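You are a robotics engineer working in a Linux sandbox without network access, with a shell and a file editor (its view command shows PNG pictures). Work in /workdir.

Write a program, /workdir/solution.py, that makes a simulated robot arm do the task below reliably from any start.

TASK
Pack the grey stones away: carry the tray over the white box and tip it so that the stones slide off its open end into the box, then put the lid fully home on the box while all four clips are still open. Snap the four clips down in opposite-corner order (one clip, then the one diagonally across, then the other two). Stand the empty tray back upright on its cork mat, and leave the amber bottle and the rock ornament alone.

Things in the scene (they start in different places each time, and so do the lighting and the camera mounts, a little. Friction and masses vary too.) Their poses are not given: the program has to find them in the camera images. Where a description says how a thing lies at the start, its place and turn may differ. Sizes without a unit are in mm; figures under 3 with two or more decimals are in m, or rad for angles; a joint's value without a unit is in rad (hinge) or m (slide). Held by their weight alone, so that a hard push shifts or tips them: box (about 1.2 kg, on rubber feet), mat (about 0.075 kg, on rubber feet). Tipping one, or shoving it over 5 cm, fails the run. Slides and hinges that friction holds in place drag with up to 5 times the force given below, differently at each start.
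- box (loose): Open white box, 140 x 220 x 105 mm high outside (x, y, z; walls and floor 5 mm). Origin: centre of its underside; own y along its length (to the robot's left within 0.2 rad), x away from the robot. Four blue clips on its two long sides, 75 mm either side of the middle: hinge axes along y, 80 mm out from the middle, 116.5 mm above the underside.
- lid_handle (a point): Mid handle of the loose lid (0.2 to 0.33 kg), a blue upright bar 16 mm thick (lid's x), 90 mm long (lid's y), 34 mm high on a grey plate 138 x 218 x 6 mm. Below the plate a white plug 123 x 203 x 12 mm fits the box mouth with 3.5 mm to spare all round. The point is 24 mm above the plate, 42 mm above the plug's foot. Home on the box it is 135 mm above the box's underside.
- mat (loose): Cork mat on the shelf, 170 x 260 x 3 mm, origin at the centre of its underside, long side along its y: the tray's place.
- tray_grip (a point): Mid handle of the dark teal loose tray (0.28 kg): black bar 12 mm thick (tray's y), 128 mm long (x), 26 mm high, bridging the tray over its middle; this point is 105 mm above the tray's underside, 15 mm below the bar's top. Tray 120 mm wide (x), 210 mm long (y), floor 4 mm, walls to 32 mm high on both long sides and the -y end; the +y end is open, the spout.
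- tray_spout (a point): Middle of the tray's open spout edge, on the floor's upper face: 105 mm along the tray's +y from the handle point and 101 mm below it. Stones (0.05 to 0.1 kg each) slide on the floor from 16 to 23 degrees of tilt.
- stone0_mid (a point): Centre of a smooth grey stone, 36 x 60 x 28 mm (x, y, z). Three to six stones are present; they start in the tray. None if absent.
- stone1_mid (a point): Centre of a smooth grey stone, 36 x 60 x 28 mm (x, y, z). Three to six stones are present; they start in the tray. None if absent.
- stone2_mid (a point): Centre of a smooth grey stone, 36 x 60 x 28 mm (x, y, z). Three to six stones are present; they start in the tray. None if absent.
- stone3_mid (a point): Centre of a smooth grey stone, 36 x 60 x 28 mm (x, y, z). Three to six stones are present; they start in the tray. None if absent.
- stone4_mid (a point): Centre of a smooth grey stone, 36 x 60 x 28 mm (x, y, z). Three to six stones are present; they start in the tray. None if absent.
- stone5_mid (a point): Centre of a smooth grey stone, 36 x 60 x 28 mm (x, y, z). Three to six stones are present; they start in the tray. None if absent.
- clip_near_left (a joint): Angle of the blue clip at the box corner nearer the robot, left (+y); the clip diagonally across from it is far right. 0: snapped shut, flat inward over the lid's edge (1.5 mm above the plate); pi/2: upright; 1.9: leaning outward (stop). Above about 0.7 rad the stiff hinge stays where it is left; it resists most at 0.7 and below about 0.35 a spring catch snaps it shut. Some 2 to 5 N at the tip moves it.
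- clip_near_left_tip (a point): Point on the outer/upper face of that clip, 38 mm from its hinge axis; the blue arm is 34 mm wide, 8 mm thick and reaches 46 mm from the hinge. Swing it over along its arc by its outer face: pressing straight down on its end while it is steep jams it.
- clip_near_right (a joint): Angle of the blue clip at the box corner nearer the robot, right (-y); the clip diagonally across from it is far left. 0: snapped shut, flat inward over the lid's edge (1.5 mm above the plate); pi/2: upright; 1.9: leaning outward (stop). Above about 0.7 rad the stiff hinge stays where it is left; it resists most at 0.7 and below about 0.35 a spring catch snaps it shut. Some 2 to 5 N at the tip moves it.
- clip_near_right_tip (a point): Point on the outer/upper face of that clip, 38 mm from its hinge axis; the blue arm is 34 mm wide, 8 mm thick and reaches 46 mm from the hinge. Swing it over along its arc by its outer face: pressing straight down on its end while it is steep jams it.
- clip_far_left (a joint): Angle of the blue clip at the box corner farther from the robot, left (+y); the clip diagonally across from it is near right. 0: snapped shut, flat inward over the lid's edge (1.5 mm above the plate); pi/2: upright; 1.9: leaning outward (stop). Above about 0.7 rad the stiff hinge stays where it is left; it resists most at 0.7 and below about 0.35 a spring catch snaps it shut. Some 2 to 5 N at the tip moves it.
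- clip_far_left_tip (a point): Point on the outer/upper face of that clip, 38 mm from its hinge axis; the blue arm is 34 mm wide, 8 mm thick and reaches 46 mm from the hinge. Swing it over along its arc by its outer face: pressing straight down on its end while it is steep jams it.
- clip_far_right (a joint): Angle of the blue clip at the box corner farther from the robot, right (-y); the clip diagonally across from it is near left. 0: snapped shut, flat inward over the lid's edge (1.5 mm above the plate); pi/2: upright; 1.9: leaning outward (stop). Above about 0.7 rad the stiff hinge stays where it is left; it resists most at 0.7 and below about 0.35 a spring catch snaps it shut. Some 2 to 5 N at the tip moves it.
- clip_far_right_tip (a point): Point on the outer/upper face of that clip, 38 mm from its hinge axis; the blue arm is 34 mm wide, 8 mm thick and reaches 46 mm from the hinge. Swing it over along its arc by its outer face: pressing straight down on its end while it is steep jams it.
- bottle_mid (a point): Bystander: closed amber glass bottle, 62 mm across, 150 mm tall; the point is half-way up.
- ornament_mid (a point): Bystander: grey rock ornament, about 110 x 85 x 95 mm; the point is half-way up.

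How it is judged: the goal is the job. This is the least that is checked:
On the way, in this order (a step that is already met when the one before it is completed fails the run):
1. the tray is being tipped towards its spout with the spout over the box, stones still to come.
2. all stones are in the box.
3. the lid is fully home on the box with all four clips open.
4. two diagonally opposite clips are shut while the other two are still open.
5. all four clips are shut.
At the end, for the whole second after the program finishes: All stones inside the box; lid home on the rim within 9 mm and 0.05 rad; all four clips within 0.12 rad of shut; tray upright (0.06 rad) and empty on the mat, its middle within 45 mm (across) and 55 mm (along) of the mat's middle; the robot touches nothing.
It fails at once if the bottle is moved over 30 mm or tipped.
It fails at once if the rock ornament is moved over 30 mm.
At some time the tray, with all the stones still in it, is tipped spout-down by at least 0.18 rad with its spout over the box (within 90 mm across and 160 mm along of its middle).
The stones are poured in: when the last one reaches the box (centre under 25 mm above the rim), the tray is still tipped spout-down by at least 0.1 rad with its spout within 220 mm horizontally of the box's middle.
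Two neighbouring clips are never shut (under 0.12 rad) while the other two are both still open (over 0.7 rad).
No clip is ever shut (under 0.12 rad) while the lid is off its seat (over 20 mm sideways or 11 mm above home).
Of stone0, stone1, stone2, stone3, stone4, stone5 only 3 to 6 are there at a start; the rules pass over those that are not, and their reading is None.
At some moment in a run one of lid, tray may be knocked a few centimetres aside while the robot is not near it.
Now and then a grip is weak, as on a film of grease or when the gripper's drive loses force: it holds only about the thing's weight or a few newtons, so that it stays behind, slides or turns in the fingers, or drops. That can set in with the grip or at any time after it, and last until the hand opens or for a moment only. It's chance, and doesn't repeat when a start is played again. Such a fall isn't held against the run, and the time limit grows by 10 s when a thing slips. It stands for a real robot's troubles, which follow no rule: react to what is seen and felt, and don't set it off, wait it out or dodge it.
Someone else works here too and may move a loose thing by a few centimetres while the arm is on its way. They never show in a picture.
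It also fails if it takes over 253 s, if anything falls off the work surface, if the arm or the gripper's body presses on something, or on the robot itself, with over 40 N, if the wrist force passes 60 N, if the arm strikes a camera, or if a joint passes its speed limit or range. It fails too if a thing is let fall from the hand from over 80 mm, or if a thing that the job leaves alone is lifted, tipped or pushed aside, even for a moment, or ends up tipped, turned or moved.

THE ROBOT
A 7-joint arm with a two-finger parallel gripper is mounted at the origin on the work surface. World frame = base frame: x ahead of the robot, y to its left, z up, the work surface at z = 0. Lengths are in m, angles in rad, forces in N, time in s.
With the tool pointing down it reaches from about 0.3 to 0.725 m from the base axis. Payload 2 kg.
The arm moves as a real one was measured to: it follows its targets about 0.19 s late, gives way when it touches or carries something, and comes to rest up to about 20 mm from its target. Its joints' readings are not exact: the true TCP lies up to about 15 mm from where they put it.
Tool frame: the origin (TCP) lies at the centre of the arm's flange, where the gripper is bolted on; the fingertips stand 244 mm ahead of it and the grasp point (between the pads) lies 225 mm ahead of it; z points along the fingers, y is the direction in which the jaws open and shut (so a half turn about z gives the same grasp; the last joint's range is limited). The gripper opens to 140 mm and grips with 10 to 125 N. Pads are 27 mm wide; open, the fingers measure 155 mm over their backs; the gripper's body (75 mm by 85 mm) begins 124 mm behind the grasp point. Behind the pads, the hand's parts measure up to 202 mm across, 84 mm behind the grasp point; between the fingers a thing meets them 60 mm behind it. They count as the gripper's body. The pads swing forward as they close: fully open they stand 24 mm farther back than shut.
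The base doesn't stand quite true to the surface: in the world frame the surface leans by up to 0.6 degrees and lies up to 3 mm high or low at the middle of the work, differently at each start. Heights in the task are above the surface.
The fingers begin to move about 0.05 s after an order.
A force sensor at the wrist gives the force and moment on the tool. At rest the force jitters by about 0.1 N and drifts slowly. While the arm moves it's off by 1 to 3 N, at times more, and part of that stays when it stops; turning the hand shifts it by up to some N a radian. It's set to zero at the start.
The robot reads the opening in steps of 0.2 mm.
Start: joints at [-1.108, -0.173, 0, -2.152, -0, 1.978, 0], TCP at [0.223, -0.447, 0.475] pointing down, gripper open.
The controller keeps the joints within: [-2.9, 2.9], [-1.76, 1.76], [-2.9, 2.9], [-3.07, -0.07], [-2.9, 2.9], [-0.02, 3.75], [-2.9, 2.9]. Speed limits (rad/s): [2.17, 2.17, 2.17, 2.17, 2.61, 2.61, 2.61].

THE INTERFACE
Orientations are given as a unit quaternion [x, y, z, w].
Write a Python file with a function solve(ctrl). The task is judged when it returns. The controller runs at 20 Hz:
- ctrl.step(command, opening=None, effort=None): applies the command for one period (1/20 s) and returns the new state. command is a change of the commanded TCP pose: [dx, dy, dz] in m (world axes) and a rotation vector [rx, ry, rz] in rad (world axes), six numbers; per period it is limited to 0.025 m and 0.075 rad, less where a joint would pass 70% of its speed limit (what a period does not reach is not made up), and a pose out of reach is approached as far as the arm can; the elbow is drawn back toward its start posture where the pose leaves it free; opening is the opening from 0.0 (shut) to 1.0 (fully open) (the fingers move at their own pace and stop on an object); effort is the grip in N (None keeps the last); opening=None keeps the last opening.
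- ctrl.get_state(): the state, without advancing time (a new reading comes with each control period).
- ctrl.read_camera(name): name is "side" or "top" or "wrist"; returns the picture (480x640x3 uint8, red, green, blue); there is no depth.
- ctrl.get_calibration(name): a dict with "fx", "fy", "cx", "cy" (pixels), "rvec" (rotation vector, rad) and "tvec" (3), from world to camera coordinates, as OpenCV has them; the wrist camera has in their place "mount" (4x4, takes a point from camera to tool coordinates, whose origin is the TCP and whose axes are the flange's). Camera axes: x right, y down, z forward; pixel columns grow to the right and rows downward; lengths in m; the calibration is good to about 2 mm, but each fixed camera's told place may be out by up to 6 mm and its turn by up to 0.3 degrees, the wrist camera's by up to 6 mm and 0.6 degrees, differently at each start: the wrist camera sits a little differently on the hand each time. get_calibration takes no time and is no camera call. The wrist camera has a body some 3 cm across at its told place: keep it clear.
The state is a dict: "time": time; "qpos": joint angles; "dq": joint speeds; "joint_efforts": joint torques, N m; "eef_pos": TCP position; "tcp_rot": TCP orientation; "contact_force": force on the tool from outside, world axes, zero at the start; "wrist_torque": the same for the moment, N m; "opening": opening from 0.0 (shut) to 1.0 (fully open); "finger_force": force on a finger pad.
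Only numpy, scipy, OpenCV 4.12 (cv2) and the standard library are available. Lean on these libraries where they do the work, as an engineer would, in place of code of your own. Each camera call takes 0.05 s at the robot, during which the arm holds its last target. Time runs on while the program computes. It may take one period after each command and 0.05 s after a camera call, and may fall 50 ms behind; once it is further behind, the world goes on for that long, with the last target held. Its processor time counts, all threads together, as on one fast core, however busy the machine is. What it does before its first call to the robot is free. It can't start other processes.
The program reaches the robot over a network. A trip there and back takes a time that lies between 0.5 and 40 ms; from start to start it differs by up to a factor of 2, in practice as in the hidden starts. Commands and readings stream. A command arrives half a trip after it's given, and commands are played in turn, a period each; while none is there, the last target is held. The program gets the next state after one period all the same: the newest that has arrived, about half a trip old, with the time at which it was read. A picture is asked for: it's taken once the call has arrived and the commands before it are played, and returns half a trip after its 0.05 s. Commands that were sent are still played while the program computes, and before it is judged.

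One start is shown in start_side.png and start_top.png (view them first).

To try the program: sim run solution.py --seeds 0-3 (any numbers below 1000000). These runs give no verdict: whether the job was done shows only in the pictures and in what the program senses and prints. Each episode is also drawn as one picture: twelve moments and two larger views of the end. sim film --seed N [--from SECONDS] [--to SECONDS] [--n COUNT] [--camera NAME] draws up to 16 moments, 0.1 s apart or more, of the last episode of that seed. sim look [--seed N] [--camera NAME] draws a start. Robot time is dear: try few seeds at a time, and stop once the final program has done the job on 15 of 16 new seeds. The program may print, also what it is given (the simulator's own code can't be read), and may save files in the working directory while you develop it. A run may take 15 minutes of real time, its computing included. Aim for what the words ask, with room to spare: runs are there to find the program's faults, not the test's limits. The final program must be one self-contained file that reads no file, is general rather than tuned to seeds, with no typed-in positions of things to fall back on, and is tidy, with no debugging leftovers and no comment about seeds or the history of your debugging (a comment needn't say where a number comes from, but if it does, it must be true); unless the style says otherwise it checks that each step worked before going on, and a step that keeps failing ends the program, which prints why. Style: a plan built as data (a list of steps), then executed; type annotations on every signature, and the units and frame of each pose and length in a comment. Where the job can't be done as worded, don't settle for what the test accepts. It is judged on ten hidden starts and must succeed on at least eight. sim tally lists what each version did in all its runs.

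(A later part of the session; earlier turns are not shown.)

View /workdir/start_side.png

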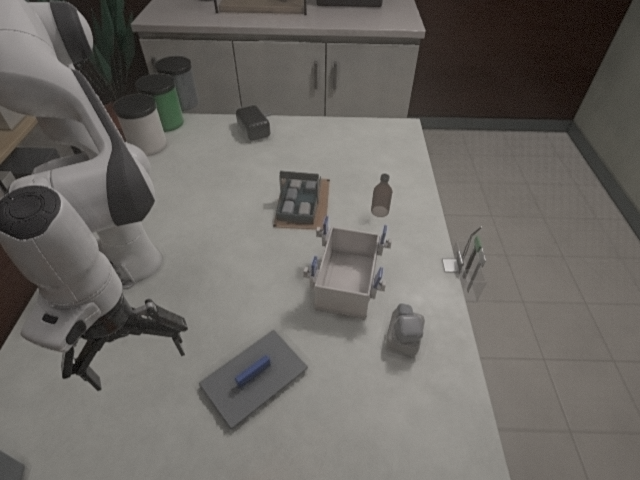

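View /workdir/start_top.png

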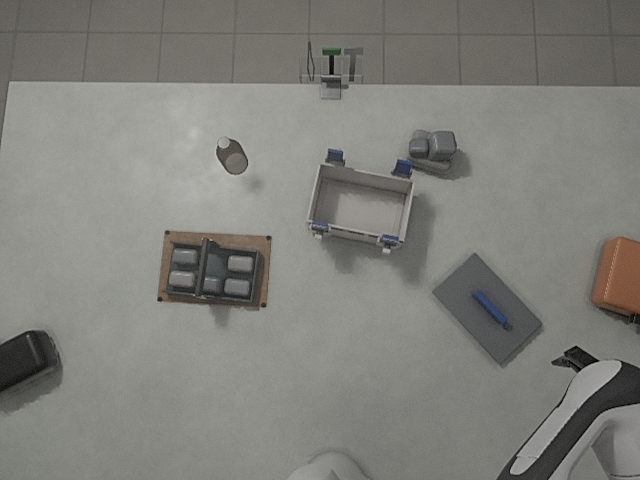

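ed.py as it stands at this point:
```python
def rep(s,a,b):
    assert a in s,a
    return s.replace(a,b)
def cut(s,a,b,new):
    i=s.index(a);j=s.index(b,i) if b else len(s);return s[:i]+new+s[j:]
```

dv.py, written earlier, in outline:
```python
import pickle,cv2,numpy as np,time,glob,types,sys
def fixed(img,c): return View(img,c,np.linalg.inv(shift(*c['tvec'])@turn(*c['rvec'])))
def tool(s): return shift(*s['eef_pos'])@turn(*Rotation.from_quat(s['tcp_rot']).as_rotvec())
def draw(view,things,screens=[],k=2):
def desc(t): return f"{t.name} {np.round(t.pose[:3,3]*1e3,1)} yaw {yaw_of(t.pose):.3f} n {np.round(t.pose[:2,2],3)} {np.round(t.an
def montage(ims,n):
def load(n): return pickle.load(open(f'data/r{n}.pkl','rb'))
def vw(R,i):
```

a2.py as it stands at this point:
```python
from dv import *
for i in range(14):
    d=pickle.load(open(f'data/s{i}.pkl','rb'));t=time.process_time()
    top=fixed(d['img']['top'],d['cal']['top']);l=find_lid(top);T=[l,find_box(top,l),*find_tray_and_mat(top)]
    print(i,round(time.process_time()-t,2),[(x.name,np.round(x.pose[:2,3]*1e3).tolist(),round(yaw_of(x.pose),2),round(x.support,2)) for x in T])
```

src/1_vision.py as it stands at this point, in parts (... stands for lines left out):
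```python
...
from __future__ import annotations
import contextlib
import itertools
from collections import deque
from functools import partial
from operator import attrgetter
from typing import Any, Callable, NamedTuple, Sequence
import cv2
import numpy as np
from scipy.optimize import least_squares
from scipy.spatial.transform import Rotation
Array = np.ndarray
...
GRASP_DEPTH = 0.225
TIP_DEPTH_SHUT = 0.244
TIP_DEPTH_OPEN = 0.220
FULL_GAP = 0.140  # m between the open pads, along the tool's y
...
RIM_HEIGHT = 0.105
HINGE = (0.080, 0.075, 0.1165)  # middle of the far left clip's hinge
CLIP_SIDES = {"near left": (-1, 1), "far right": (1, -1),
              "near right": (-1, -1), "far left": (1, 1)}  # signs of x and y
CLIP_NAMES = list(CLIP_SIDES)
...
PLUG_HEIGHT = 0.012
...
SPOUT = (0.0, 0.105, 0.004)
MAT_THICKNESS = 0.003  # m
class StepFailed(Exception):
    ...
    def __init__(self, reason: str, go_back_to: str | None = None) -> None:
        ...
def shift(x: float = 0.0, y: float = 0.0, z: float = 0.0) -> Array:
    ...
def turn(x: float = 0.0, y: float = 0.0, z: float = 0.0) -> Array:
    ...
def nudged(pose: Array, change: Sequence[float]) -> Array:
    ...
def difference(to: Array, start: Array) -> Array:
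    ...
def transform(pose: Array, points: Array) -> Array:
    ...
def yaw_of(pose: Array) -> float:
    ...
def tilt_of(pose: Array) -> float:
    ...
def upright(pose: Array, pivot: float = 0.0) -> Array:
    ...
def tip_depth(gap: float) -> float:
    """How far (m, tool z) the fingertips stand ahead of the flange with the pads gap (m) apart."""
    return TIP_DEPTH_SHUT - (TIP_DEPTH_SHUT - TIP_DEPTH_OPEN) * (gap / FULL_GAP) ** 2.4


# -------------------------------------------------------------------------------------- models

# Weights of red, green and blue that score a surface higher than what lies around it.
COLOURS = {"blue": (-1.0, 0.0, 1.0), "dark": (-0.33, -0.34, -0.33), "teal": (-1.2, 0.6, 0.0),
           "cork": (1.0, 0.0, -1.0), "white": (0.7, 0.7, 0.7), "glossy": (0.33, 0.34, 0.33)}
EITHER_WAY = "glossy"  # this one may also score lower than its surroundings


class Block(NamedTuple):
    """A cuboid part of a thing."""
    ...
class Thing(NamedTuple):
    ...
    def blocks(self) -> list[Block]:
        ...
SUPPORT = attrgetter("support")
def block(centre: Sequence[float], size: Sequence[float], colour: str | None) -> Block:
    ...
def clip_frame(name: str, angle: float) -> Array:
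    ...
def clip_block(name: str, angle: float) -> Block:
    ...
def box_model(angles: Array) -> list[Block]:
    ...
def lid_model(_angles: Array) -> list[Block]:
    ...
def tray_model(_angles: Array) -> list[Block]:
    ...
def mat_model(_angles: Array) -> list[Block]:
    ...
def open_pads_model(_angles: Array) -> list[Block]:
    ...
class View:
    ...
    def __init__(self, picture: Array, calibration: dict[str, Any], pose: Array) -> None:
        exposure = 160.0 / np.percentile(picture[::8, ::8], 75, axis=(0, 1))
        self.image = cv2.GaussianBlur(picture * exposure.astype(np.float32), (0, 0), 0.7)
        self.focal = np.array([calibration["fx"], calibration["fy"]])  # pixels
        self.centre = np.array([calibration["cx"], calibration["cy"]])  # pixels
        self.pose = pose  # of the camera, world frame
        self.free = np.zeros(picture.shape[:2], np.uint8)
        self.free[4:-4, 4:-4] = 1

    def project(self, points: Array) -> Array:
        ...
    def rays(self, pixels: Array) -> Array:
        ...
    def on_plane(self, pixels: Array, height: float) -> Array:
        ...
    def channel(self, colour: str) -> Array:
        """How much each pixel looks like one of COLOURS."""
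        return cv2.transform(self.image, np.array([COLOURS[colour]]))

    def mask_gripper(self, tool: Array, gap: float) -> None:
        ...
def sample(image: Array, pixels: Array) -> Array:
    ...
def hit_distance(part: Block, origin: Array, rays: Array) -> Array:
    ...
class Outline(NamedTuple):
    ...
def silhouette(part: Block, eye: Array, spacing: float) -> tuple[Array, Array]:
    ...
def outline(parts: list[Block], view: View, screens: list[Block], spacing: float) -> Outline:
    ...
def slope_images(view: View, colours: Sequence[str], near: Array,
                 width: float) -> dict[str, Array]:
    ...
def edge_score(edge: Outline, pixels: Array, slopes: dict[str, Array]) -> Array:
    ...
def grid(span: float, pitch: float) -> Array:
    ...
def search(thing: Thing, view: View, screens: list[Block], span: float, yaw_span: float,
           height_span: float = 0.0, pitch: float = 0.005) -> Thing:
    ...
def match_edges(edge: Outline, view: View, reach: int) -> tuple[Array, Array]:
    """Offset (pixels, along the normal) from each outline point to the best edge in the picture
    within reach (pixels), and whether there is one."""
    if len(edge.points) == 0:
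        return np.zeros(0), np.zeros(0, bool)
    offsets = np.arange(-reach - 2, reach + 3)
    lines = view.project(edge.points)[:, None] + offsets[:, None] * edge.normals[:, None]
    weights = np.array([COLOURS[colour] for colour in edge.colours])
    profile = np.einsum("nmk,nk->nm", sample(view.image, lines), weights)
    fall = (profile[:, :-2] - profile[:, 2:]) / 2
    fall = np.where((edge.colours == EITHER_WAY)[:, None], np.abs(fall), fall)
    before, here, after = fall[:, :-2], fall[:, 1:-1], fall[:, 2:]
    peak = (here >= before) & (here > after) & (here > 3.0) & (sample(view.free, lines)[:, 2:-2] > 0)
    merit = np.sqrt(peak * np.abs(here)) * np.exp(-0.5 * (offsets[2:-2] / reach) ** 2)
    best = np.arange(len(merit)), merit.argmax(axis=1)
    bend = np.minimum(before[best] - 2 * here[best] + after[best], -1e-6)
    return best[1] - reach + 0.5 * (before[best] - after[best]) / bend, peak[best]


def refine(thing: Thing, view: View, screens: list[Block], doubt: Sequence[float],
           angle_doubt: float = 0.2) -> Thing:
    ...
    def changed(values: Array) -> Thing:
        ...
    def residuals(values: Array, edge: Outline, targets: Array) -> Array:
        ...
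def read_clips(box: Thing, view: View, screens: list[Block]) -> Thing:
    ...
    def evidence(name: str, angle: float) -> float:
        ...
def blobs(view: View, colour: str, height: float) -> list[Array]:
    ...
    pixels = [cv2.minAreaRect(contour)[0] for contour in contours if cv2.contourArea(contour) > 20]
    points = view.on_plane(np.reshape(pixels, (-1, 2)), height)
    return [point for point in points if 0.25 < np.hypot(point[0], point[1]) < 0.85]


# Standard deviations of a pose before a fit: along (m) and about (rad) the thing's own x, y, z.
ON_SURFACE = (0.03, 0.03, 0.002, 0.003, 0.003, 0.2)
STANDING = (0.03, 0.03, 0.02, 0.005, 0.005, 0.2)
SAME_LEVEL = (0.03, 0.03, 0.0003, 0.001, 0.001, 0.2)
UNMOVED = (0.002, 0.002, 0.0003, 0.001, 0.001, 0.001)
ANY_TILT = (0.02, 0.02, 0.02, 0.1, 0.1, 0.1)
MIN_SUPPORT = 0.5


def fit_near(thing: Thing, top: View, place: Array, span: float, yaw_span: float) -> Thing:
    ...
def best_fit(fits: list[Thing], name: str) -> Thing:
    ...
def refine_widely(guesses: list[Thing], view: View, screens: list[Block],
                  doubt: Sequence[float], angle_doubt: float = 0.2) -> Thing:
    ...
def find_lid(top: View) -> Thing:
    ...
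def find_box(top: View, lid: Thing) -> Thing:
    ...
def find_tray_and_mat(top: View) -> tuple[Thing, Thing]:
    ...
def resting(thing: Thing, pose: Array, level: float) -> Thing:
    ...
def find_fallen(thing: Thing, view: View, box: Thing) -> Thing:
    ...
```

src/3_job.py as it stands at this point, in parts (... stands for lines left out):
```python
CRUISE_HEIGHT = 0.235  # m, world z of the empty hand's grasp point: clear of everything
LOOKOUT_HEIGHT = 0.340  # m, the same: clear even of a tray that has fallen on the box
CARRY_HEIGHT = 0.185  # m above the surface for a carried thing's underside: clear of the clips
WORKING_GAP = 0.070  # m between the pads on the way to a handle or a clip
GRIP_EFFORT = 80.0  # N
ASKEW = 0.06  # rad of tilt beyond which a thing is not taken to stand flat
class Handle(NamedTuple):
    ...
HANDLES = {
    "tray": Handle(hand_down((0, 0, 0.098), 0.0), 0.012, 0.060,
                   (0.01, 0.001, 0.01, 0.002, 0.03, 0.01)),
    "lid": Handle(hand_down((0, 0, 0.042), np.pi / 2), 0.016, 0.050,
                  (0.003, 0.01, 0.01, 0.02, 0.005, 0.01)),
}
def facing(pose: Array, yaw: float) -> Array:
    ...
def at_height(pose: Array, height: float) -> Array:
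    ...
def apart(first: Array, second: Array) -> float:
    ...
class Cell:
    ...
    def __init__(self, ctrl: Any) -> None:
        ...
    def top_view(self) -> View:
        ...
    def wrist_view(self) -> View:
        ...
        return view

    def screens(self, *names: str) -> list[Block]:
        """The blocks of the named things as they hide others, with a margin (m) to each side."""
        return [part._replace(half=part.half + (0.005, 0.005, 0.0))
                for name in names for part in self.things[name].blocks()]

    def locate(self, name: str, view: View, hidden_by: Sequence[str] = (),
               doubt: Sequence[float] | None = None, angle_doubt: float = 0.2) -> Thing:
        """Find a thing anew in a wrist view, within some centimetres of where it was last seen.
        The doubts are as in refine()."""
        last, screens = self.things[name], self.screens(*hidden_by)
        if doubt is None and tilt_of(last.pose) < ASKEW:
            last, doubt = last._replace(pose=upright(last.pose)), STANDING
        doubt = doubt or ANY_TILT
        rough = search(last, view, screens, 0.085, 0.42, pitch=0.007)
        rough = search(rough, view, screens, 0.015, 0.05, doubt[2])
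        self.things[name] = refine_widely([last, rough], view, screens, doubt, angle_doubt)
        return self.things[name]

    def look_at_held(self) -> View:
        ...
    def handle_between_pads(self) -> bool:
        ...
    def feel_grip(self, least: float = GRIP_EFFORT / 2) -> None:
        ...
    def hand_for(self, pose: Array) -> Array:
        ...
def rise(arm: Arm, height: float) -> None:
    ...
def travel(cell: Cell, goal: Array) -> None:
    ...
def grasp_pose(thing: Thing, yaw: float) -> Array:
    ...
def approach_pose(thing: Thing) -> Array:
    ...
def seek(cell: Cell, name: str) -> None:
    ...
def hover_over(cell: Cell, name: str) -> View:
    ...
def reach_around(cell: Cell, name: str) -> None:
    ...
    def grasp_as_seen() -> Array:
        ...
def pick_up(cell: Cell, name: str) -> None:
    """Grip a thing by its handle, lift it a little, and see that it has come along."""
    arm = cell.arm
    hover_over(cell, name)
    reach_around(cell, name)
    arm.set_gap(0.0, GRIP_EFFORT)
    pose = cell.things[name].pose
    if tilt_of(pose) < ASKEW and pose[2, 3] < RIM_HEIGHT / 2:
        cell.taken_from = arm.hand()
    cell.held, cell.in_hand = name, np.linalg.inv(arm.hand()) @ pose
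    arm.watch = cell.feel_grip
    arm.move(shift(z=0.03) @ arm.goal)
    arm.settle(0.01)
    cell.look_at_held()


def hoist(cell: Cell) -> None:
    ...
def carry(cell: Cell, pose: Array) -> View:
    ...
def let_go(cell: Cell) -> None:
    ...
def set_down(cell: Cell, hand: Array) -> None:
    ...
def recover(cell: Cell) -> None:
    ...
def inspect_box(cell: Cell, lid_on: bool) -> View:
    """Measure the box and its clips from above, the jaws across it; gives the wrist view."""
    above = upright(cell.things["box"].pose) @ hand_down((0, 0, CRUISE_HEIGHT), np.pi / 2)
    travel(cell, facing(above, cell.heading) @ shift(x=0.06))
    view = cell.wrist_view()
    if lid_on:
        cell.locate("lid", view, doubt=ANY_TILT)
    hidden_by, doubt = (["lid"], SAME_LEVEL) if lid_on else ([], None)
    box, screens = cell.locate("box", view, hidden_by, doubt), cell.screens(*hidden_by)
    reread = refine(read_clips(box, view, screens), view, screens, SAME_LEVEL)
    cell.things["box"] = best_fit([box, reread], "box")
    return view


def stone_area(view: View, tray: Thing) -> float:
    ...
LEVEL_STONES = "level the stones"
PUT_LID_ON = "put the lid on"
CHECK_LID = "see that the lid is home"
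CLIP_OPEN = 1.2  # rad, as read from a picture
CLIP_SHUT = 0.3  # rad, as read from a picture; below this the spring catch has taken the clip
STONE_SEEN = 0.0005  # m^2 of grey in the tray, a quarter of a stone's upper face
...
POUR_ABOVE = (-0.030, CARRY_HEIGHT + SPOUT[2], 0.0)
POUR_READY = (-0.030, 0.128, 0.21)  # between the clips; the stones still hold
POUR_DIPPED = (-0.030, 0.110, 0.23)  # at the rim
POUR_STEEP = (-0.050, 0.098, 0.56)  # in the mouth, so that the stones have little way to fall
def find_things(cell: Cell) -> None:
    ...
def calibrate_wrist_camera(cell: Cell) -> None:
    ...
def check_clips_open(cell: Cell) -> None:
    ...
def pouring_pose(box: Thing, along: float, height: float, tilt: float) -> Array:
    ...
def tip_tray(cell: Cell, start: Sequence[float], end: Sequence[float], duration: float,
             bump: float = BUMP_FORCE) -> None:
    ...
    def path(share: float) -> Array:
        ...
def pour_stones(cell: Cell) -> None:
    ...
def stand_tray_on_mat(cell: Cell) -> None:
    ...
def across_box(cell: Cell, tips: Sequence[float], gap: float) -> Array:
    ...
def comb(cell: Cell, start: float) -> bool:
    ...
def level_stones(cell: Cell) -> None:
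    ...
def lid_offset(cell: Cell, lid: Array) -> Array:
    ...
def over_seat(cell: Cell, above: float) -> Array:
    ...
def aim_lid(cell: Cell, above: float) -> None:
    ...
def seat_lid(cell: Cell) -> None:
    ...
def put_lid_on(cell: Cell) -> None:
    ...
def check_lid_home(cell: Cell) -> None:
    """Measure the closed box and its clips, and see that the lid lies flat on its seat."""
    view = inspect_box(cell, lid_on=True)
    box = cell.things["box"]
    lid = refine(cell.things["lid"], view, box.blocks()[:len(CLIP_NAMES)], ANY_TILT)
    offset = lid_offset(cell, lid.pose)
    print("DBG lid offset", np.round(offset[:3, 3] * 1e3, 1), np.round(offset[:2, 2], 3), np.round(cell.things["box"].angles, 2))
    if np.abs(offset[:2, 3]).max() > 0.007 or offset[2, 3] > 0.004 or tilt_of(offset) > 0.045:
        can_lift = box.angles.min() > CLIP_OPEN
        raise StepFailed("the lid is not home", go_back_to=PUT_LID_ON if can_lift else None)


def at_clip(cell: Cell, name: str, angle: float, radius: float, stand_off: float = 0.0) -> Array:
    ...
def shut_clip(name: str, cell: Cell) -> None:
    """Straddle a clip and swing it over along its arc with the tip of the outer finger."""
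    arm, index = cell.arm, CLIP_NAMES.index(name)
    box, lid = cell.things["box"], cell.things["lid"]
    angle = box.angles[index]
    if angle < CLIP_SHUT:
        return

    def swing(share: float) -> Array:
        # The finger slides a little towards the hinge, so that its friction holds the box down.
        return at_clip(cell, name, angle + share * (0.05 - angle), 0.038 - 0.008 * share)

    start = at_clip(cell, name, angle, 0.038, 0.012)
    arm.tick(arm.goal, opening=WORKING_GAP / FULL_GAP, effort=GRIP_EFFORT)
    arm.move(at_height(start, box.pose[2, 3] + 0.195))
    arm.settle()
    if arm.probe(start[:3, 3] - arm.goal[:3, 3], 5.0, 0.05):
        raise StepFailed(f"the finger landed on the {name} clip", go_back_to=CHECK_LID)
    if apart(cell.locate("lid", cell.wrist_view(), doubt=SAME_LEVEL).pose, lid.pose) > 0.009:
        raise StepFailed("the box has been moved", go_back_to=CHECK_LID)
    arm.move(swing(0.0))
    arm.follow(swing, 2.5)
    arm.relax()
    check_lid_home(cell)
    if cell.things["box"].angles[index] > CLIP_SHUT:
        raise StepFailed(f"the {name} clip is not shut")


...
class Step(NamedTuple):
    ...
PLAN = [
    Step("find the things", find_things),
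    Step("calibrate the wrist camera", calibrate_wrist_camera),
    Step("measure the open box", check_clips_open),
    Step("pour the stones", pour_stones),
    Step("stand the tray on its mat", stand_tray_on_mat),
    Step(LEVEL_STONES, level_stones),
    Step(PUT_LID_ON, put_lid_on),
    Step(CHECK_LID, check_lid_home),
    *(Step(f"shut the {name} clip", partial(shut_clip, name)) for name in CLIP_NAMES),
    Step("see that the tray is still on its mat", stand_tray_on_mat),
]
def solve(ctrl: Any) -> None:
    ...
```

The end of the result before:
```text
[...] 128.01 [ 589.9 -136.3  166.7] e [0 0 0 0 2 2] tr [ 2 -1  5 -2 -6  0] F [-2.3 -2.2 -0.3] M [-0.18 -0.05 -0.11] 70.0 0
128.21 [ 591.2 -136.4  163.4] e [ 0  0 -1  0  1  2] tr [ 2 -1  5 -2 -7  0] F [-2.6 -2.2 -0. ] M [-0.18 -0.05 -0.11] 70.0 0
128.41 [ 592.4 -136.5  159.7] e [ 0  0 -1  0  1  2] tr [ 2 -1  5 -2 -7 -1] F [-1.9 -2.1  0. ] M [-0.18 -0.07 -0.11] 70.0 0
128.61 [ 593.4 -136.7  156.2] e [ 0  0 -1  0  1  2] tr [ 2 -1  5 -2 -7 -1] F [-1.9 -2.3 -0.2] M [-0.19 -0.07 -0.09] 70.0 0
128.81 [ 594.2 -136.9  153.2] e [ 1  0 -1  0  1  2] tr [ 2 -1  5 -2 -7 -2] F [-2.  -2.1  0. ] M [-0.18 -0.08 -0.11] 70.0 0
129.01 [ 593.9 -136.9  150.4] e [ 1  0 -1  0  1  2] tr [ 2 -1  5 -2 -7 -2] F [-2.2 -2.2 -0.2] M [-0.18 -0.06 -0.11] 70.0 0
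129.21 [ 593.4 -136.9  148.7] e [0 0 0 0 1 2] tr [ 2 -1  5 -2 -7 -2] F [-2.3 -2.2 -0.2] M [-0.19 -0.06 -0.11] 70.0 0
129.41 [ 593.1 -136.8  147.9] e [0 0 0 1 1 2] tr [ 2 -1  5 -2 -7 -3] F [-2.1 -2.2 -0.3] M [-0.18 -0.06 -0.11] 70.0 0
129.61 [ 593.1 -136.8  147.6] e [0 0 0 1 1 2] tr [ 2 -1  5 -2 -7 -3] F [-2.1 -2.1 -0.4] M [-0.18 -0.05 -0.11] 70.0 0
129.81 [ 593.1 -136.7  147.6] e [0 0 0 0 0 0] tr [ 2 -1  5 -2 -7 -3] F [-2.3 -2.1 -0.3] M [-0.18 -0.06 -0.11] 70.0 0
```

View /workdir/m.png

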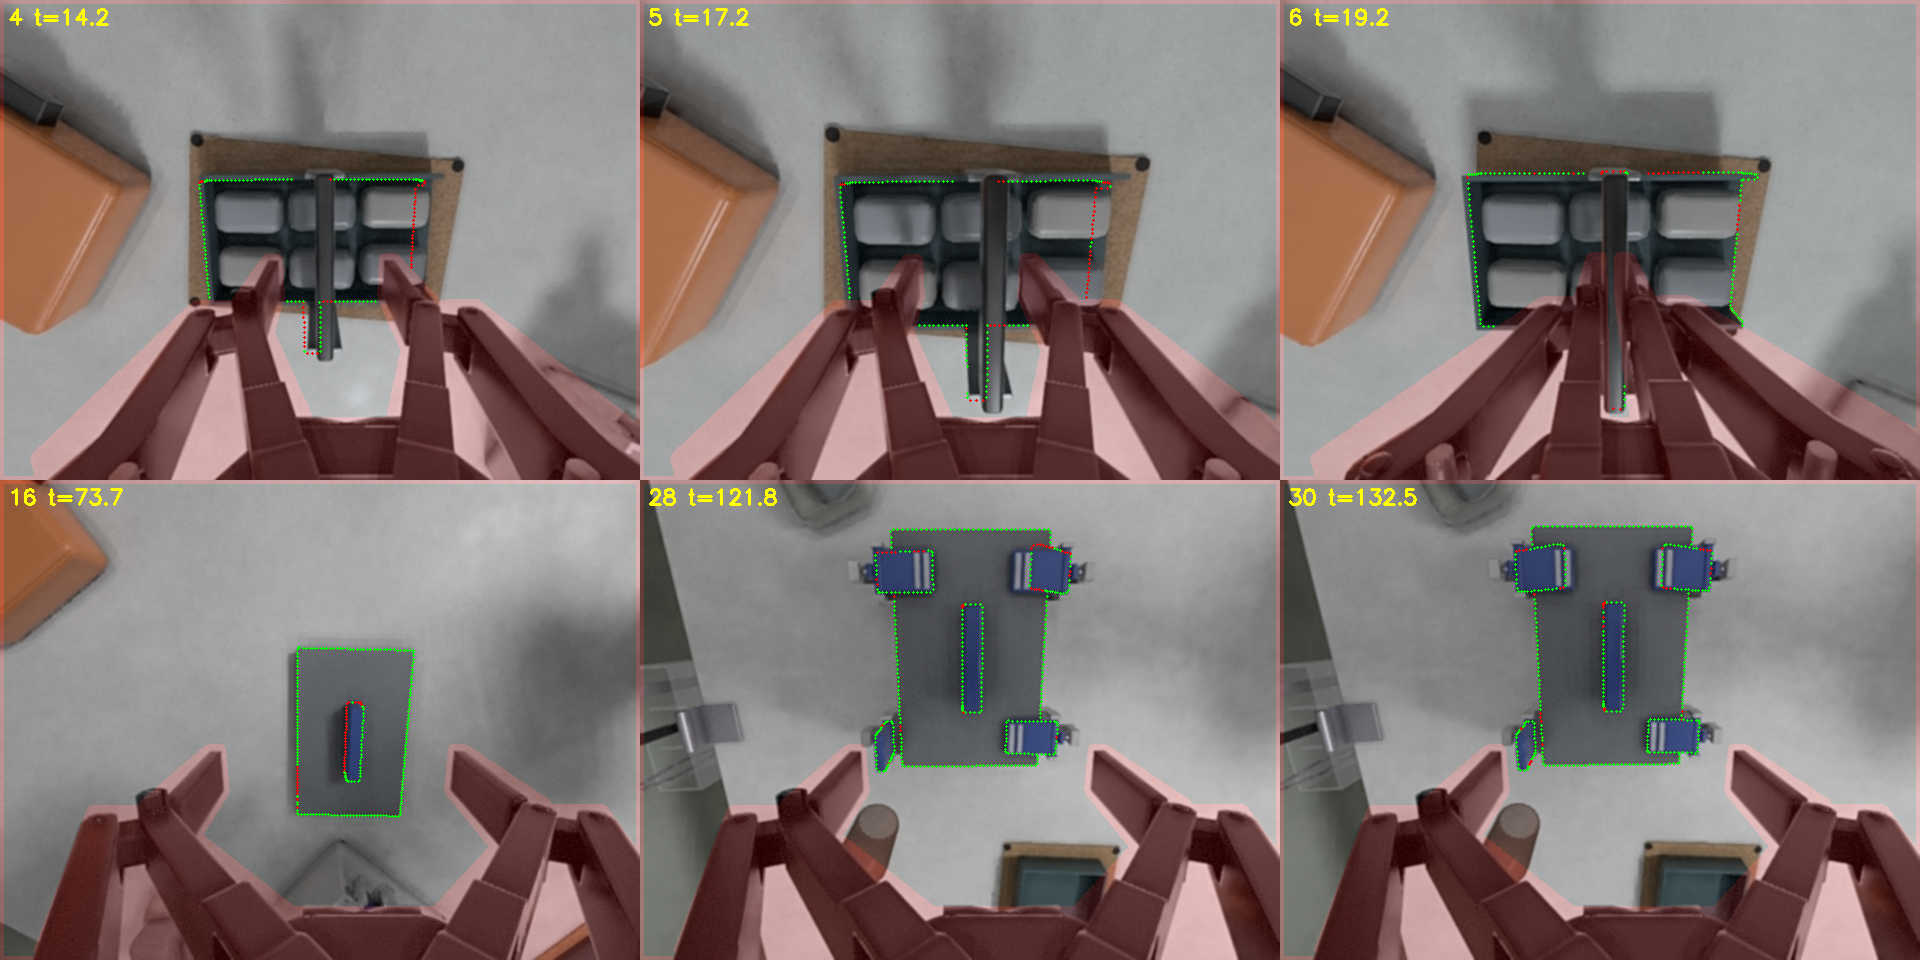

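```bash
cd /workdir; python3 - <<'E'
from ed import *
s=open('src/1_vision.py').read()
s=rep(s,'"teal": (-1.2, 0.6, 0.0)','"teal": (-1.3, 0.3, 0.55)')
s=rep(s,'''        return cv2.transform(self.image, np.array([COLOURS[colour]]))
''','''        if colour not in self.channels:
            channel = cv2.transform(self.image, np.array([COLOURS[colour]]))
            if colour == "blue":  # paint over the white stripes on the clips
                channel = cv2.morphologyEx(channel, cv2.MORPH_CLOSE, np.ones((9, 9), np.uint8))
            if colour == "teal":  # no edges between the tray's lit and shaded faces
                channel = np.minimum(channel, -15.0)
            self.channels[colour] = channel
        return self.channels[colour]
''')
s=rep(s,"        self.free = np.zeros","        self.channels: dict[str, Array] = {}\n        self.free = np.zeros")
s=rep(s,'''    weights = np.array([COLOURS[colour] for colour in edge.colours])
    profile = np.einsum("nmk,nk->nm", sample(view.image, lines), weights)
''','''    profile = np.zeros(lines.shape[:2])
    for colour in set(edge.colours):
        own = edge.colours == colour
        profile[own] = sample(view.channel(colour), lines[own])
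''')
s=rep(s,"STANDING = (0.03, 0.03, 0.02, 0.005, 0.005, 0.2)","STANDING = (0.03, 0.03, 0.003, 0.005, 0.005, 0.2)\nANY_LEVEL = (0.03, 0.03, 0.02, 0.005, 0.005, 0.2)")
open('src/1_vision.py','w').write(s)
s=open('src/3_job.py').read()
s=rep(s,'''        The doubts are as in refine()."""''','''        The doubts are as in refine(). Without one, a thing that seemed to stand on the surface
        is taken to stand level with the box."""''')
s=rep(s,'''        if doubt is None and tilt_of(last.pose) < ASKEW:
            last, doubt = last._replace(pose=upright(last.pose)), STANDING
''','''        if doubt is None and self.on_surface(last.pose):
            level = self.things["box"].pose[2, 3]
            last, doubt = last._replace(pose=at_height(upright(last.pose), level)), STANDING
''')
s=rep(s,'''    def locate(''','''    def on_surface(self, pose: Array) -> bool:
        """Whether a thing at pose (world frame) stands flat on the surface or on the mat."""
        return tilt_of(pose) < ASKEW and pose[2, 3] < self.things["box"].pose[2, 3] + 0.025

    def locate(''')
s=rep(s,"if tilt_of(pose) < ASKEW and pose[2, 3] < RIM_HEIGHT / 2:","if cell.on_surface(pose):")
s=rep(s,'''    hidden_by, doubt = (["lid"], SAME_LEVEL) if lid_on else ([], None)
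    box, screens = cell.locate("box", view, hidden_by, doubt), cell.screens(*hidden_by)
''','''        box, screens = cell.locate("box", view, ["lid"], SAME_LEVEL), cell.screens("lid")
    else:
        cell.things["box"] = box._replace(pose=upright(box.pose))
        box, screens = cell.locate("box", view, doubt=ANY_LEVEL), []
''')
s=rep(s,'''    above = upright(cell.things["box"].pose) @ hand_down((0, 0, CRUISE_HEIGHT), np.pi / 2)
    travel''','''    box = cell.things["box"]
    above = upright(box.pose) @ hand_down((0, 0, CRUISE_HEIGHT), np.pi / 2)
    travel''')
s=rep(s,"(0.05 - angle), 0.038 - 0.008 * share","(0.1 - angle), 0.038 - 0.007 * share")
s=rep(s,'''    arm.follow(swing, 2.5)
    arm.relax()
''','''    arm.follow(swing, 2.5)
    arm.relax()
    cell.things["box"] = box._replace(angles=box.angles * [other != name for other in CLIP_NAMES])
''')
open('src/3_job.py','w').write(s)
E
cat > a11.py <<'E'
from dv import *
rng=np.random.default_rng(0)
for n in sys.argv[1:]:
    R=load(n);F={f[:2]:f for f in R['fits']};print('seed',n)
    box=th(F[2,'box'])
    for (i,name),f in F.items():
        if i<2 or name=='pads': continue
        s=R['shots'][i]['state'];v=vw(R,i)
        if name=='box':
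            box=th(f)
            if s['opening']>.9:
                sc=[Block(*b) for b in f[5]];b=refine(read_clips(box,v,sc),v,sc,SAME_LEVEL);print('  ',i,'clips',b.angles.round(2),round(b.support,2))
            continue
        if s['opening']<.2 and name!='mat' or f[2][2,3]>.05: continue
        out=[]
        for k in range(3):
            c=Cell.__new__(Cell);t=th(f);c.things={'box':box,name:t._replace(pose=nudged(t.pose,rng.uniform(-1,1,6)*[.05,.05,0,0,0,.25]))}
            if name=='mat': c.things['tray']=th(F[i,'tray'])
            try: r=c.locate(name,v,['box']+['tray']*(name=='mat'));out.append(f'{np.round(r.pose[:3,3]*1e3).astype(int)} {r.support:.2f}')
            except StepFailed: out.append('FAIL')
        print('  ',i,name,round(s['eef_pos'][2],2),*out)
E
for s in "0 1 2" "3 4" "5 7" 6; do python3 a11.py $s > "o_${s// /}.txt" & done; wait; cat o_*.txt; rm o_*.txt; python3 a2.py | cut -c1-220
```

```text
seed 0
   2 clips [1.49 1.61 1.59 1.5 ] 0.87
   3 tray 0.46 [ 505 -236   11] 0.88 [ 505 -236   11] 0.88 [ 505 -236   11] 0.88
   4 tray 0.38 [ 505 -233   10] 0.85 [ 505 -233   10] 0.85 [ 505 -233   10] 0.85
   5 tray 0.32 [ 506 -232   10] 0.80 [ 506 -232    9] 0.81 [ 506 -232    9] 0.81
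   6 tray 0.39 [ 505 -234   10] 0.87 [ 505 -234   10] 0.88 [ 505 -234   10] 0.88
   7 tray 0.33 [ 506 -232    9] 0.83 [ 506 -232   10] 0.81 [ 506 -232    9] 0.83
   8 tray 0.39 [ 506 -234   10] 0.89 [ 506 -234   10] 0.89 [ 506 -234   10] 0.89
   9 tray 0.33 [ 506 -232   10] 0.80 [ 506 -232   10] 0.80 [ 506 -232   10] 0.80
   14 mat 0.51 [ 519 -243    5] 0.91 [ 519 -243    5] 0.91 [ 519 -243    5] 0.91
seed 1
   2 clips [1.53 1.49 1.76 1.53] 0.83
   3 tray 0.46 [ 426 -352    9] 0.93 [ 426 -352    9] 0.93 [ 426 -352    9] 0.94
   4 tray 0.39 [ 427 -350    9] 0.83 [ 427 -350    9] 0.84 [ 427 -350    9] 0.83
   5 tray 0.33 [ 428 -349    9] 0.81 [ 428 -349   10] 0.81 [ 428 -349   10] 0.81
   10 mat 0.51 [ 416 -347    4] 0.91 [ 417 -347    5] 0.91 [ 416 -347    4] 0.91
   11 tray 0.46 [ 377 -294   10] 0.85 [ 377 -294    9] 0.85 [ 377 -294    9] 0.85
   11 mat 0.46 [ 415 -345    5] 0.90 [ 415 -345    4] 0.89 [ 415 -345    4] 0.90
   12 tray 0.46 [ 379 -294    8] 0.91 [ 379 -294    8] 0.91 [ 379 -294    8] 0.91
   13 tray 0.39 [ 380 -292    9] 0.87 [ 380 -292    9] 0.86 [ 380 -292    9] 0.86
   14 tray 0.33 [ 382 -292    9] 0.78 [ 382 -292    9] 0.78 [ 382 -292    9] 0.78
seed 2
   2 clips [1.79 1.67 1.62 1.82] 0.93
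   3 tray 0.46 [ 454 -358    9] 0.89 [ 454 -359    8] 0.89 [ 454 -359    8] 0.89
   4 tray 0.39 [ 456 -357    8] 0.91 [ 456 -357    8] 0.91 [ 456 -357    8] 0.91
   5 tray 0.33 [ 457 -357    8] 0.87 [ 457 -357    8] 0.87 [ 457 -357    8] 0.87
   11 mat 0.51 [ 451 -356    4] 0.91 [ 451 -356    4] 0.91 [ 451 -356    4] 0.91
   12 tray 0.46 [ 452 -358    7] 0.92 [ 452 -358    7] 0.92 [ 452 -358    7] 0.92
   12 mat 0.46 [ 451 -355    3] 0.92 [ 451 -355    3] 0.92 [ 451 -355    3] 0.92
   13 clips [1.78 1.68 1.6  1.84] 0.94
   14 lid 0.46 [520 377  10] 0.94 [520 377  10] 0.94 [520 377  10] 0.94
   15 lid 0.33 [518 381   9] 0.88 [517 381   9] 0.83 [518 381   8] 0.88
   16 lid 0.28 [517 381   9] 0.85 [517 381   9] 0.87 [517 381   9] 0.86
   24 clips [1.78 1.67 1.6  1.83] 0.77
   25 clips [0.07 1.67 1.59 1.83] 0.74
   26 clips [0.05 0.03 1.59 1.83] 0.71
   27 clips [0.07 0.02 0.03 1.83] 0.72
   28 clips [0.06 0.02 0.02 0.07] 0.7
   29 tray 0.46 [ 424 -324    7] 0.90 [ 424 -324    8] 0.90 [ 424 -324    8] 0.91
   29 mat 0.46 [ 450 -354    4] 0.92 [ 450 -354    5] 0.90 [ 450 -355    4] 0.91
   30 tray 0.46 [ 425 -325    6] 0.92 [ 425 -325    6] 0.92 [ 425 -325    6] 0.92
   31 tray 0.39 [ 426 -324    8] 0.90 [ 426 -324    8] 0.90 [ 426 -324    8] 0.90
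   32 tray 0.33 [ 427 -323    7] 0.81 [ 427 -323    7] 0.82 [ 427 -323    7] 0.82
   35 mat 0.52 [ 450 -356    3] 0.92 [ 450 -356    4] 0.92 [ 450 -356    3] 0.92
   36 tray 0.46 [ 449 -360    7] 0.90 [ 449 -360    7] 0.90 [ 449 -360    7] 0.90
   36 mat 0.46 [ 451 -356    3] 0.92 [ 451 -356    3] 0.92 [ 451 -356    3] 0.92
seed 3
   2 clips [1.73 1.56 1.6  1.77] 0.83
   3 tray 0.46 [ 425 -258    8] 0.86 [ 425 -258    7] 0.85 [ 425 -258    8] 0.86
   4 tray 0.37 [ 425 -255    9] 0.78 [ 425 -255    9] 0.77 [ 425 -255    9] 0.78
   5 tray 0.32 [ 427 -253    7] 0.80 [ 427 -253    7] 0.81 [ 427 -253    7] 0.81
   11 mat 0.5 [ 422 -265    0] 0.90 [ 422 -265    0] 0.90 [ 423 -265    1] 0.90
   12 tray 0.46 [ 403 -205    7] 0.86 [ 403 -205    7] 0.85 [ 403 -205    7] 0.86
   12 mat 0.46 [ 422 -263    2] 0.92 [ 422 -263    2] 0.92 [ 422 -263    2] 0.92
   13 tray 0.46 [ 404 -205    6] 0.88 [ 404 -205    6] 0.88 [ 404 -205    6] 0.88
   14 tray 0.38 [ 405 -202    7] 0.77 [ 405 -202    7] 0.77 [ 406 -200    2] 0.77
   15 tray 0.32 [ 406 -200    5] 0.79 [ 406 -200    5] 0.80 [ 406 -200    5] 0.81
   18 mat 0.51 [ 422 -265    0] 0.90 [ 422 -265    1] 0.90 [ 422 -265    0] 0.90
   19 tray 0.46 [ 421 -271    9] 0.86 [ 421 -271    8] 0.85 [ 421 -271    8] 0.86
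   19 mat 0.46 [ 422 -263    2] 0.91 [ 422 -263    2] 0.91 [ 422 -263    2] 0.91
   20 clips [1.73 1.55 1.6  1.76] 0.86
   21 lid 0.46 [362 265   2] 0.94 [362 265   3] 0.94 [362 265   3] 0.94
   22 lid 0.32 [359 269   3] 0.81 [353 267  13] 0.64 [359 269   3] 0.80
   23 lid 0.27 [358 269   4] 0.74 [358 270   3] 0.75 [358 269   3] 0.74
   29 clips [1.73 1.54 1.59 1.77] 0.8
   31 clips [-0.    1.54  1.59  1.77] 0.81
   33 clips [0.03 0.07 1.59 1.76] 0.8
   35 clips [0.01 0.14 0.08 1.77] 0.84
   37 clips [0.04 0.12 0.07 0.06] 0.81
   38 tray 0.46 [ 421 -271    9] 0.84 [ 421 -271    9] 0.84 [ 421 -271    9] 0.84
   38 mat 0.46 [ 422 -263    1] 0.92 [ 422 -263    1] 0.91 [ 422 -263    1] 0.91
seed 4
   2 clips [1.67 1.62 1.8  1.54] 0.78
   3 tray 0.46 [ 500 -255   15] 0.87 [ 500 -255   15] 0.87 [ 500 -255   15] 0.87
   4 tray 0.4 [ 501 -253   15] 0.88 [ 501 -253   14] 0.88 [ 501 -253   15] 0.88
   5 tray 0.33 [ 501 -252   14] 0.81 [ 501 -252   14] 0.81 [ 501 -252   14] 0.81
   11 mat 0.51 [ 487 -269    9] 0.90 [ 487 -269    9] 0.90 [ 487 -269    9] 0.90
   12 tray 0.46 [ 489 -275   14] 0.87 [ 489 -275   14] 0.87 [ 489 -275   14] 0.87
   12 mat 0.46 [ 487 -268    9] 0.90 [ 487 -268    9] 0.90 [ 487 -268    9] 0.90
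   13 clips [1.66 1.6  1.82 1.53] 0.77
   14 lid 0.46 [475 393  10] 0.93 [475 393  10] 0.93 [475 393  10] 0.93
   15 lid 0.33 [472 396  10] 0.92 [472 396  10] 0.92 [472 396  10] 0.92
   16 lid 0.28 [470 397   8] 0.87 [470 397   8] 0.87 [470 397   8] 0.92
seed 5
   2 clips [1.61 1.77 1.9  1.59] 0.86
   3 tray 0.46 [546 267  14] 0.89 [546 267  14] 0.89 [546 267  14] 0.89
   4 tray 0.39 [545 269  14] 0.91 [545 269  14] 0.91 [545 269  14] 0.91
   5 tray 0.34 [545 271  14] 0.88 [545 271  14] 0.88 [545 271  14] 0.88
   11 mat 0.51 [530 259   7] 0.91 [530 259   6] 0.91 [530 259   5] 0.92
   12 tray 0.46 [535 257  14] 0.90 [535 257  14] 0.90 [535 257  14] 0.90
   12 mat 0.46 [529 261   9] 0.93 [529 261   9] 0.93 [529 261   9] 0.93
   13 clips [1.61 1.81 1.9  1.59] 0.83
   14 lid 0.46 [ 516 -369   13] 0.82 [ 516 -369   14] 0.82 [ 516 -369   13] 0.82
   15 lid 0.33 [ 517 -365    4] 0.83 [ 517 -365    4] 0.83 [ 517 -365    4] 0.83
   16 lid 0.27 [ 518 -365    5] 0.61 [ 518 -363    1] 0.77 [ 519 -363    7] 0.59
   22 clips [1.61 1.81 1.89 1.58] 0.69
   24 clips [0.08 1.81 1.91 1.58] 0.65
   26 clips [0.07 0.03 1.89 1.59] 0.71
   28 clips [0.09 0.03 0.06 1.59] 0.65
   30 clips [0.09 0.02 0.07 0.06] 0.69
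   31 tray 0.46 [552 221  11] 0.89 [552 221  11] 0.89 [552 221  11] 0.89
   31 mat 0.46 [529 260   7] 0.91 [529 260   8] 0.91 [529 260   7] 0.91
   32 tray 0.46 [550 221  13] 0.92 [550 221  13] 0.92 [550 221  13] 0.92
   33 tray 0.39 [550 223  14] 0.90 [550 223  14] 0.90 [550 223  14] 0.90
   34 tray 0.34 [550 224  13] 0.89 [550 224  13] 0.89 [550 224  13] 0.89
   37 mat 0.52 [530 258   6] 0.92 [530 258   5] 0.94 [530 258   6] 0.93
   38 tray 0.46 [532 257  14] 0.90 [532 257  14] 0.90 [532 257  14] 0.90
   38 mat 0.46 [529 260   9] 0.92 [529 260   9] 0.92 [529 260   9] 0.92
seed 7
   2 clips [1.63 1.75 1.61 1.49] 0.82
   3 tray 0.46 [ 416 -435    9] 0.88 [ 415 -435    9] 0.88 [ 415 -435    9] 0.88
   4 tray 0.36 [ 417 -433    9] 0.85 [ 417 -433   10] 0.85 [ 417 -433   10] 0.85
   5 tray 0.31 [ 418 -432    9] 0.87 [ 418 -432    9] 0.87 [ 418 -432    9] 0.87
   7 tray 0.46 [ 417 -444   11] 0.85 [ 417 -444   11] 0.85 [ 417 -444   11] 0.85
   8 tray 0.36 [ 420 -442   10] 0.88 [ 420 -442   10] 0.88 [ 420 -442   10] 0.88
   9 tray 0.31 [ 420 -441    9] 0.89 [ 420 -441    9] 0.90 [ 420 -441    9] 0.89
   11 tray 0.46 [ 420 -451   11] 0.85 [ 420 -451   10] 0.84 [ 420 -451   10] 0.85
   12 tray 0.36 [ 422 -449    9] 0.85 [ 422 -448   10] 0.86 [ 422 -449   10] 0.85
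   13 tray 0.3 [ 423 -447    9] 0.88 [ 423 -447    9] 0.87 [ 423 -447    9] 0.88
   16 tray 0.46 [ 424 -456    8] 0.87 [ 424 -456    8] 0.87 [ 424 -456    9] 0.88
   17 tray 0.39 [ 425 -455    9] 0.87 [ 425 -455    9] 0.88 [ 425 -455    9] 0.88
   18 tray 0.31 [ 426 -453    9] 0.88 [ 426 -453    9] 0.88 [ 426 -453    9] 0.84
seed 6
   2 clips [1.83 1.77 1.52 1.55] 0.76
   3 tray 0.46 [527 358  15] 0.88 [527 358  15] 0.89 [527 358  15] 0.88
   4 tray 0.39 [524 361  16] 0.91 [524 361  16] 0.91 [524 361  16] 0.91
   5 tray 0.34 [524 362  17] 0.84 [524 362  16] 0.84 [524 362  16] 0.85
   6 tray 0.46 [525 359  15] 0.89 [525 359  15] 0.89 [525 359  15] 0.89
   7 tray 0.38 [523 360  16] 0.88 [523 360  16] 0.88 [523 360  16] 0.88
   8 tray 0.33 [523 361  16] 0.87 [523 361  16] 0.87 [523 361  16] 0.87
   13 mat 0.5 [511 349   7] 0.90 [511 349   7] 0.90 [511 349   8] 0.90
   14 tray 0.46 [514 346  15] 0.90 [514 346  15] 0.90 [514 346  15] 0.90
   14 mat 0.46 [510 351  10] 0.91 [510 351  10] 0.91 [510 351  10] 0.91
   15 clips [1.83 1.78 1.53 1.54] 0.79
   16 lid 0.46 [ 406 -257    6] 0.81 [ 406 -257    6] 0.81 [ 406 -257    6] 0.81
   17 lid 0.32 [ 406 -254    8] 0.90 [ 406 -254    8] 0.90 [ 406 -254    8] 0.90
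   18 lid 0.28 [ 407 -253    8] 0.79 [ 407 -253    8] 0.79 [ 407 -253    8] 0.79
   22 clips [1.83 1.79 1.53 1.54] 0.85
   24 clips [0.03 1.78 1.53 1.54] 0.82
   26 clips [-0.    0.15  1.52  1.55] 0.83
   28 clips [-0.01  0.17  0.05  1.55] 0.82
   30 clips [-0.01  0.13  0.05  1.55] 0.81
   32 clips [0.   0.16 0.02 1.55] 0.81
   34 clips [0.01 0.14 0.06 1.55] 0.8
0 1.43 [('lid', [620.0, 364.0], -1.01, 0.92), ('box', [606.0, 56.0], -0.2, 0.94), ('tray', [506.0, -219.0], 0.2, 0.91), ('mat', [518.0, -224.0], 0.14, 0.89)]
1 1.35 [('lid', [571.0, 265.0], -0.29, 0.87), ('box', [540.0, -8.0], 0.18, 0.92), ('tray', [423.0, -328.0], -0.14, 0.92), ('mat', [412.0, -321.0], -0.06, 0.73)]
2 1.37 [('lid', [514.0, 386.0], -0.26, 0.95), ('box', [585.0, 94.0], -0.16, 0.93), ('tray', [461.0, -345.0], -0.17, 0.9), ('mat', [457.0, -341.0], -0.26, 0.79)]
3 1.17 [('lid', [351.0, 266.0], 1.37, 0.93), ('box', [595.0, 94.0], 0.03, 0.84), ('tray', [421.0, -247.0], -0.24, 0.89), ('mat', [420.0, -253.0], -0.21, 0.87)]
4 1.45 [('lid', [458.0, 398.0], 1.23, 0.94), ('box', [562.0, 61.0], -0.17, 0.88), ('tray', [496.0, -241.0], -0.11, 0.88), ('mat', [479.0, -253.0], -0.2, 0.78)]
5 1.22 [('lid', [513.0, -352.0], 1.12, 0.79), ('box', [577.0, -84.0], -0.09, 0.93), ('tray', [536.0, 273.0], -0.31, 0.84), ('mat', [517.0, 267.0], -0.28, 0.67)]
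6 1.38 [('lid', [388.0, -309.0], -0.92, 0.85), ('box', [605.0, -56.0], -0.05, 0.9), ('tray', [509.0, 363.0], -0.18, 0.87), ('mat', [492.0, 356.0], -0.1, 0.7)]
7 1.65 [('lid', [476.0, 283.0], -1.05, 0.93), ('box', [571.0, -41.0], -0.11, 0.88), ('tray', [415.0, -422.0], 0.29, 0.92), ('mat', [419.0, -422.0], 0.2, 0.88)]
8 1.67 [('lid', [364.0, -427.0], -1.42, 0.84), ('box', [619.0, 33.0], 0.11, 0.91), ('tray', [451.0, 443.0], -0.12, 0.92), ('mat', [459.0, 433.0], -0.08, 0.89)]
9 1.53 [('lid', [545.0, -322.0], 1.55, 0.88), ('box', [566.0, -77.0], 0.11, 0.96), ('tray', [482.0, 272.0], 0.22, 0.88), ('mat', [476.0, 257.0], 0.25, 0.85)]
10 1.59 [('lid', [408.0, 292.0], -1.53, 0.8), ('box', [598.0, 24.0], -0.14, 0.91), ('tray', [442.0, -311.0], 0.13, 0.93), ('mat', [435.0, -322.0], 0.2, 0.88)]
11 1.51 [('lid', [407.0, -361.0], 1.41, 0.82), ('box', [519.0, -58.0], -0.19, 0.81), ('tray', [512.0, 283.0], -0.18, 0.85), ('mat', [518.0, 287.0], -0.22, 0.91)]
12 1.59 [('lid', [423.0, 385.0], 0.66, 0.91), ('box', [554.0, 93.0], -0.13, 0.96), ('tray', [603.0, -251.0], -0.24, 0.91), ('mat', [613.0, -251.0], -0.23, 0.9)]
13 1.21 [('lid', [443.0, 322.0], 0.45, 0.94), ('box', [566.0, 65.0], -0.1, 0.93), ('tray', [445.0, -244.0], -0.29, 0.9), ('mat', [443.0, -254.0], -0.3, 0.86)]
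```

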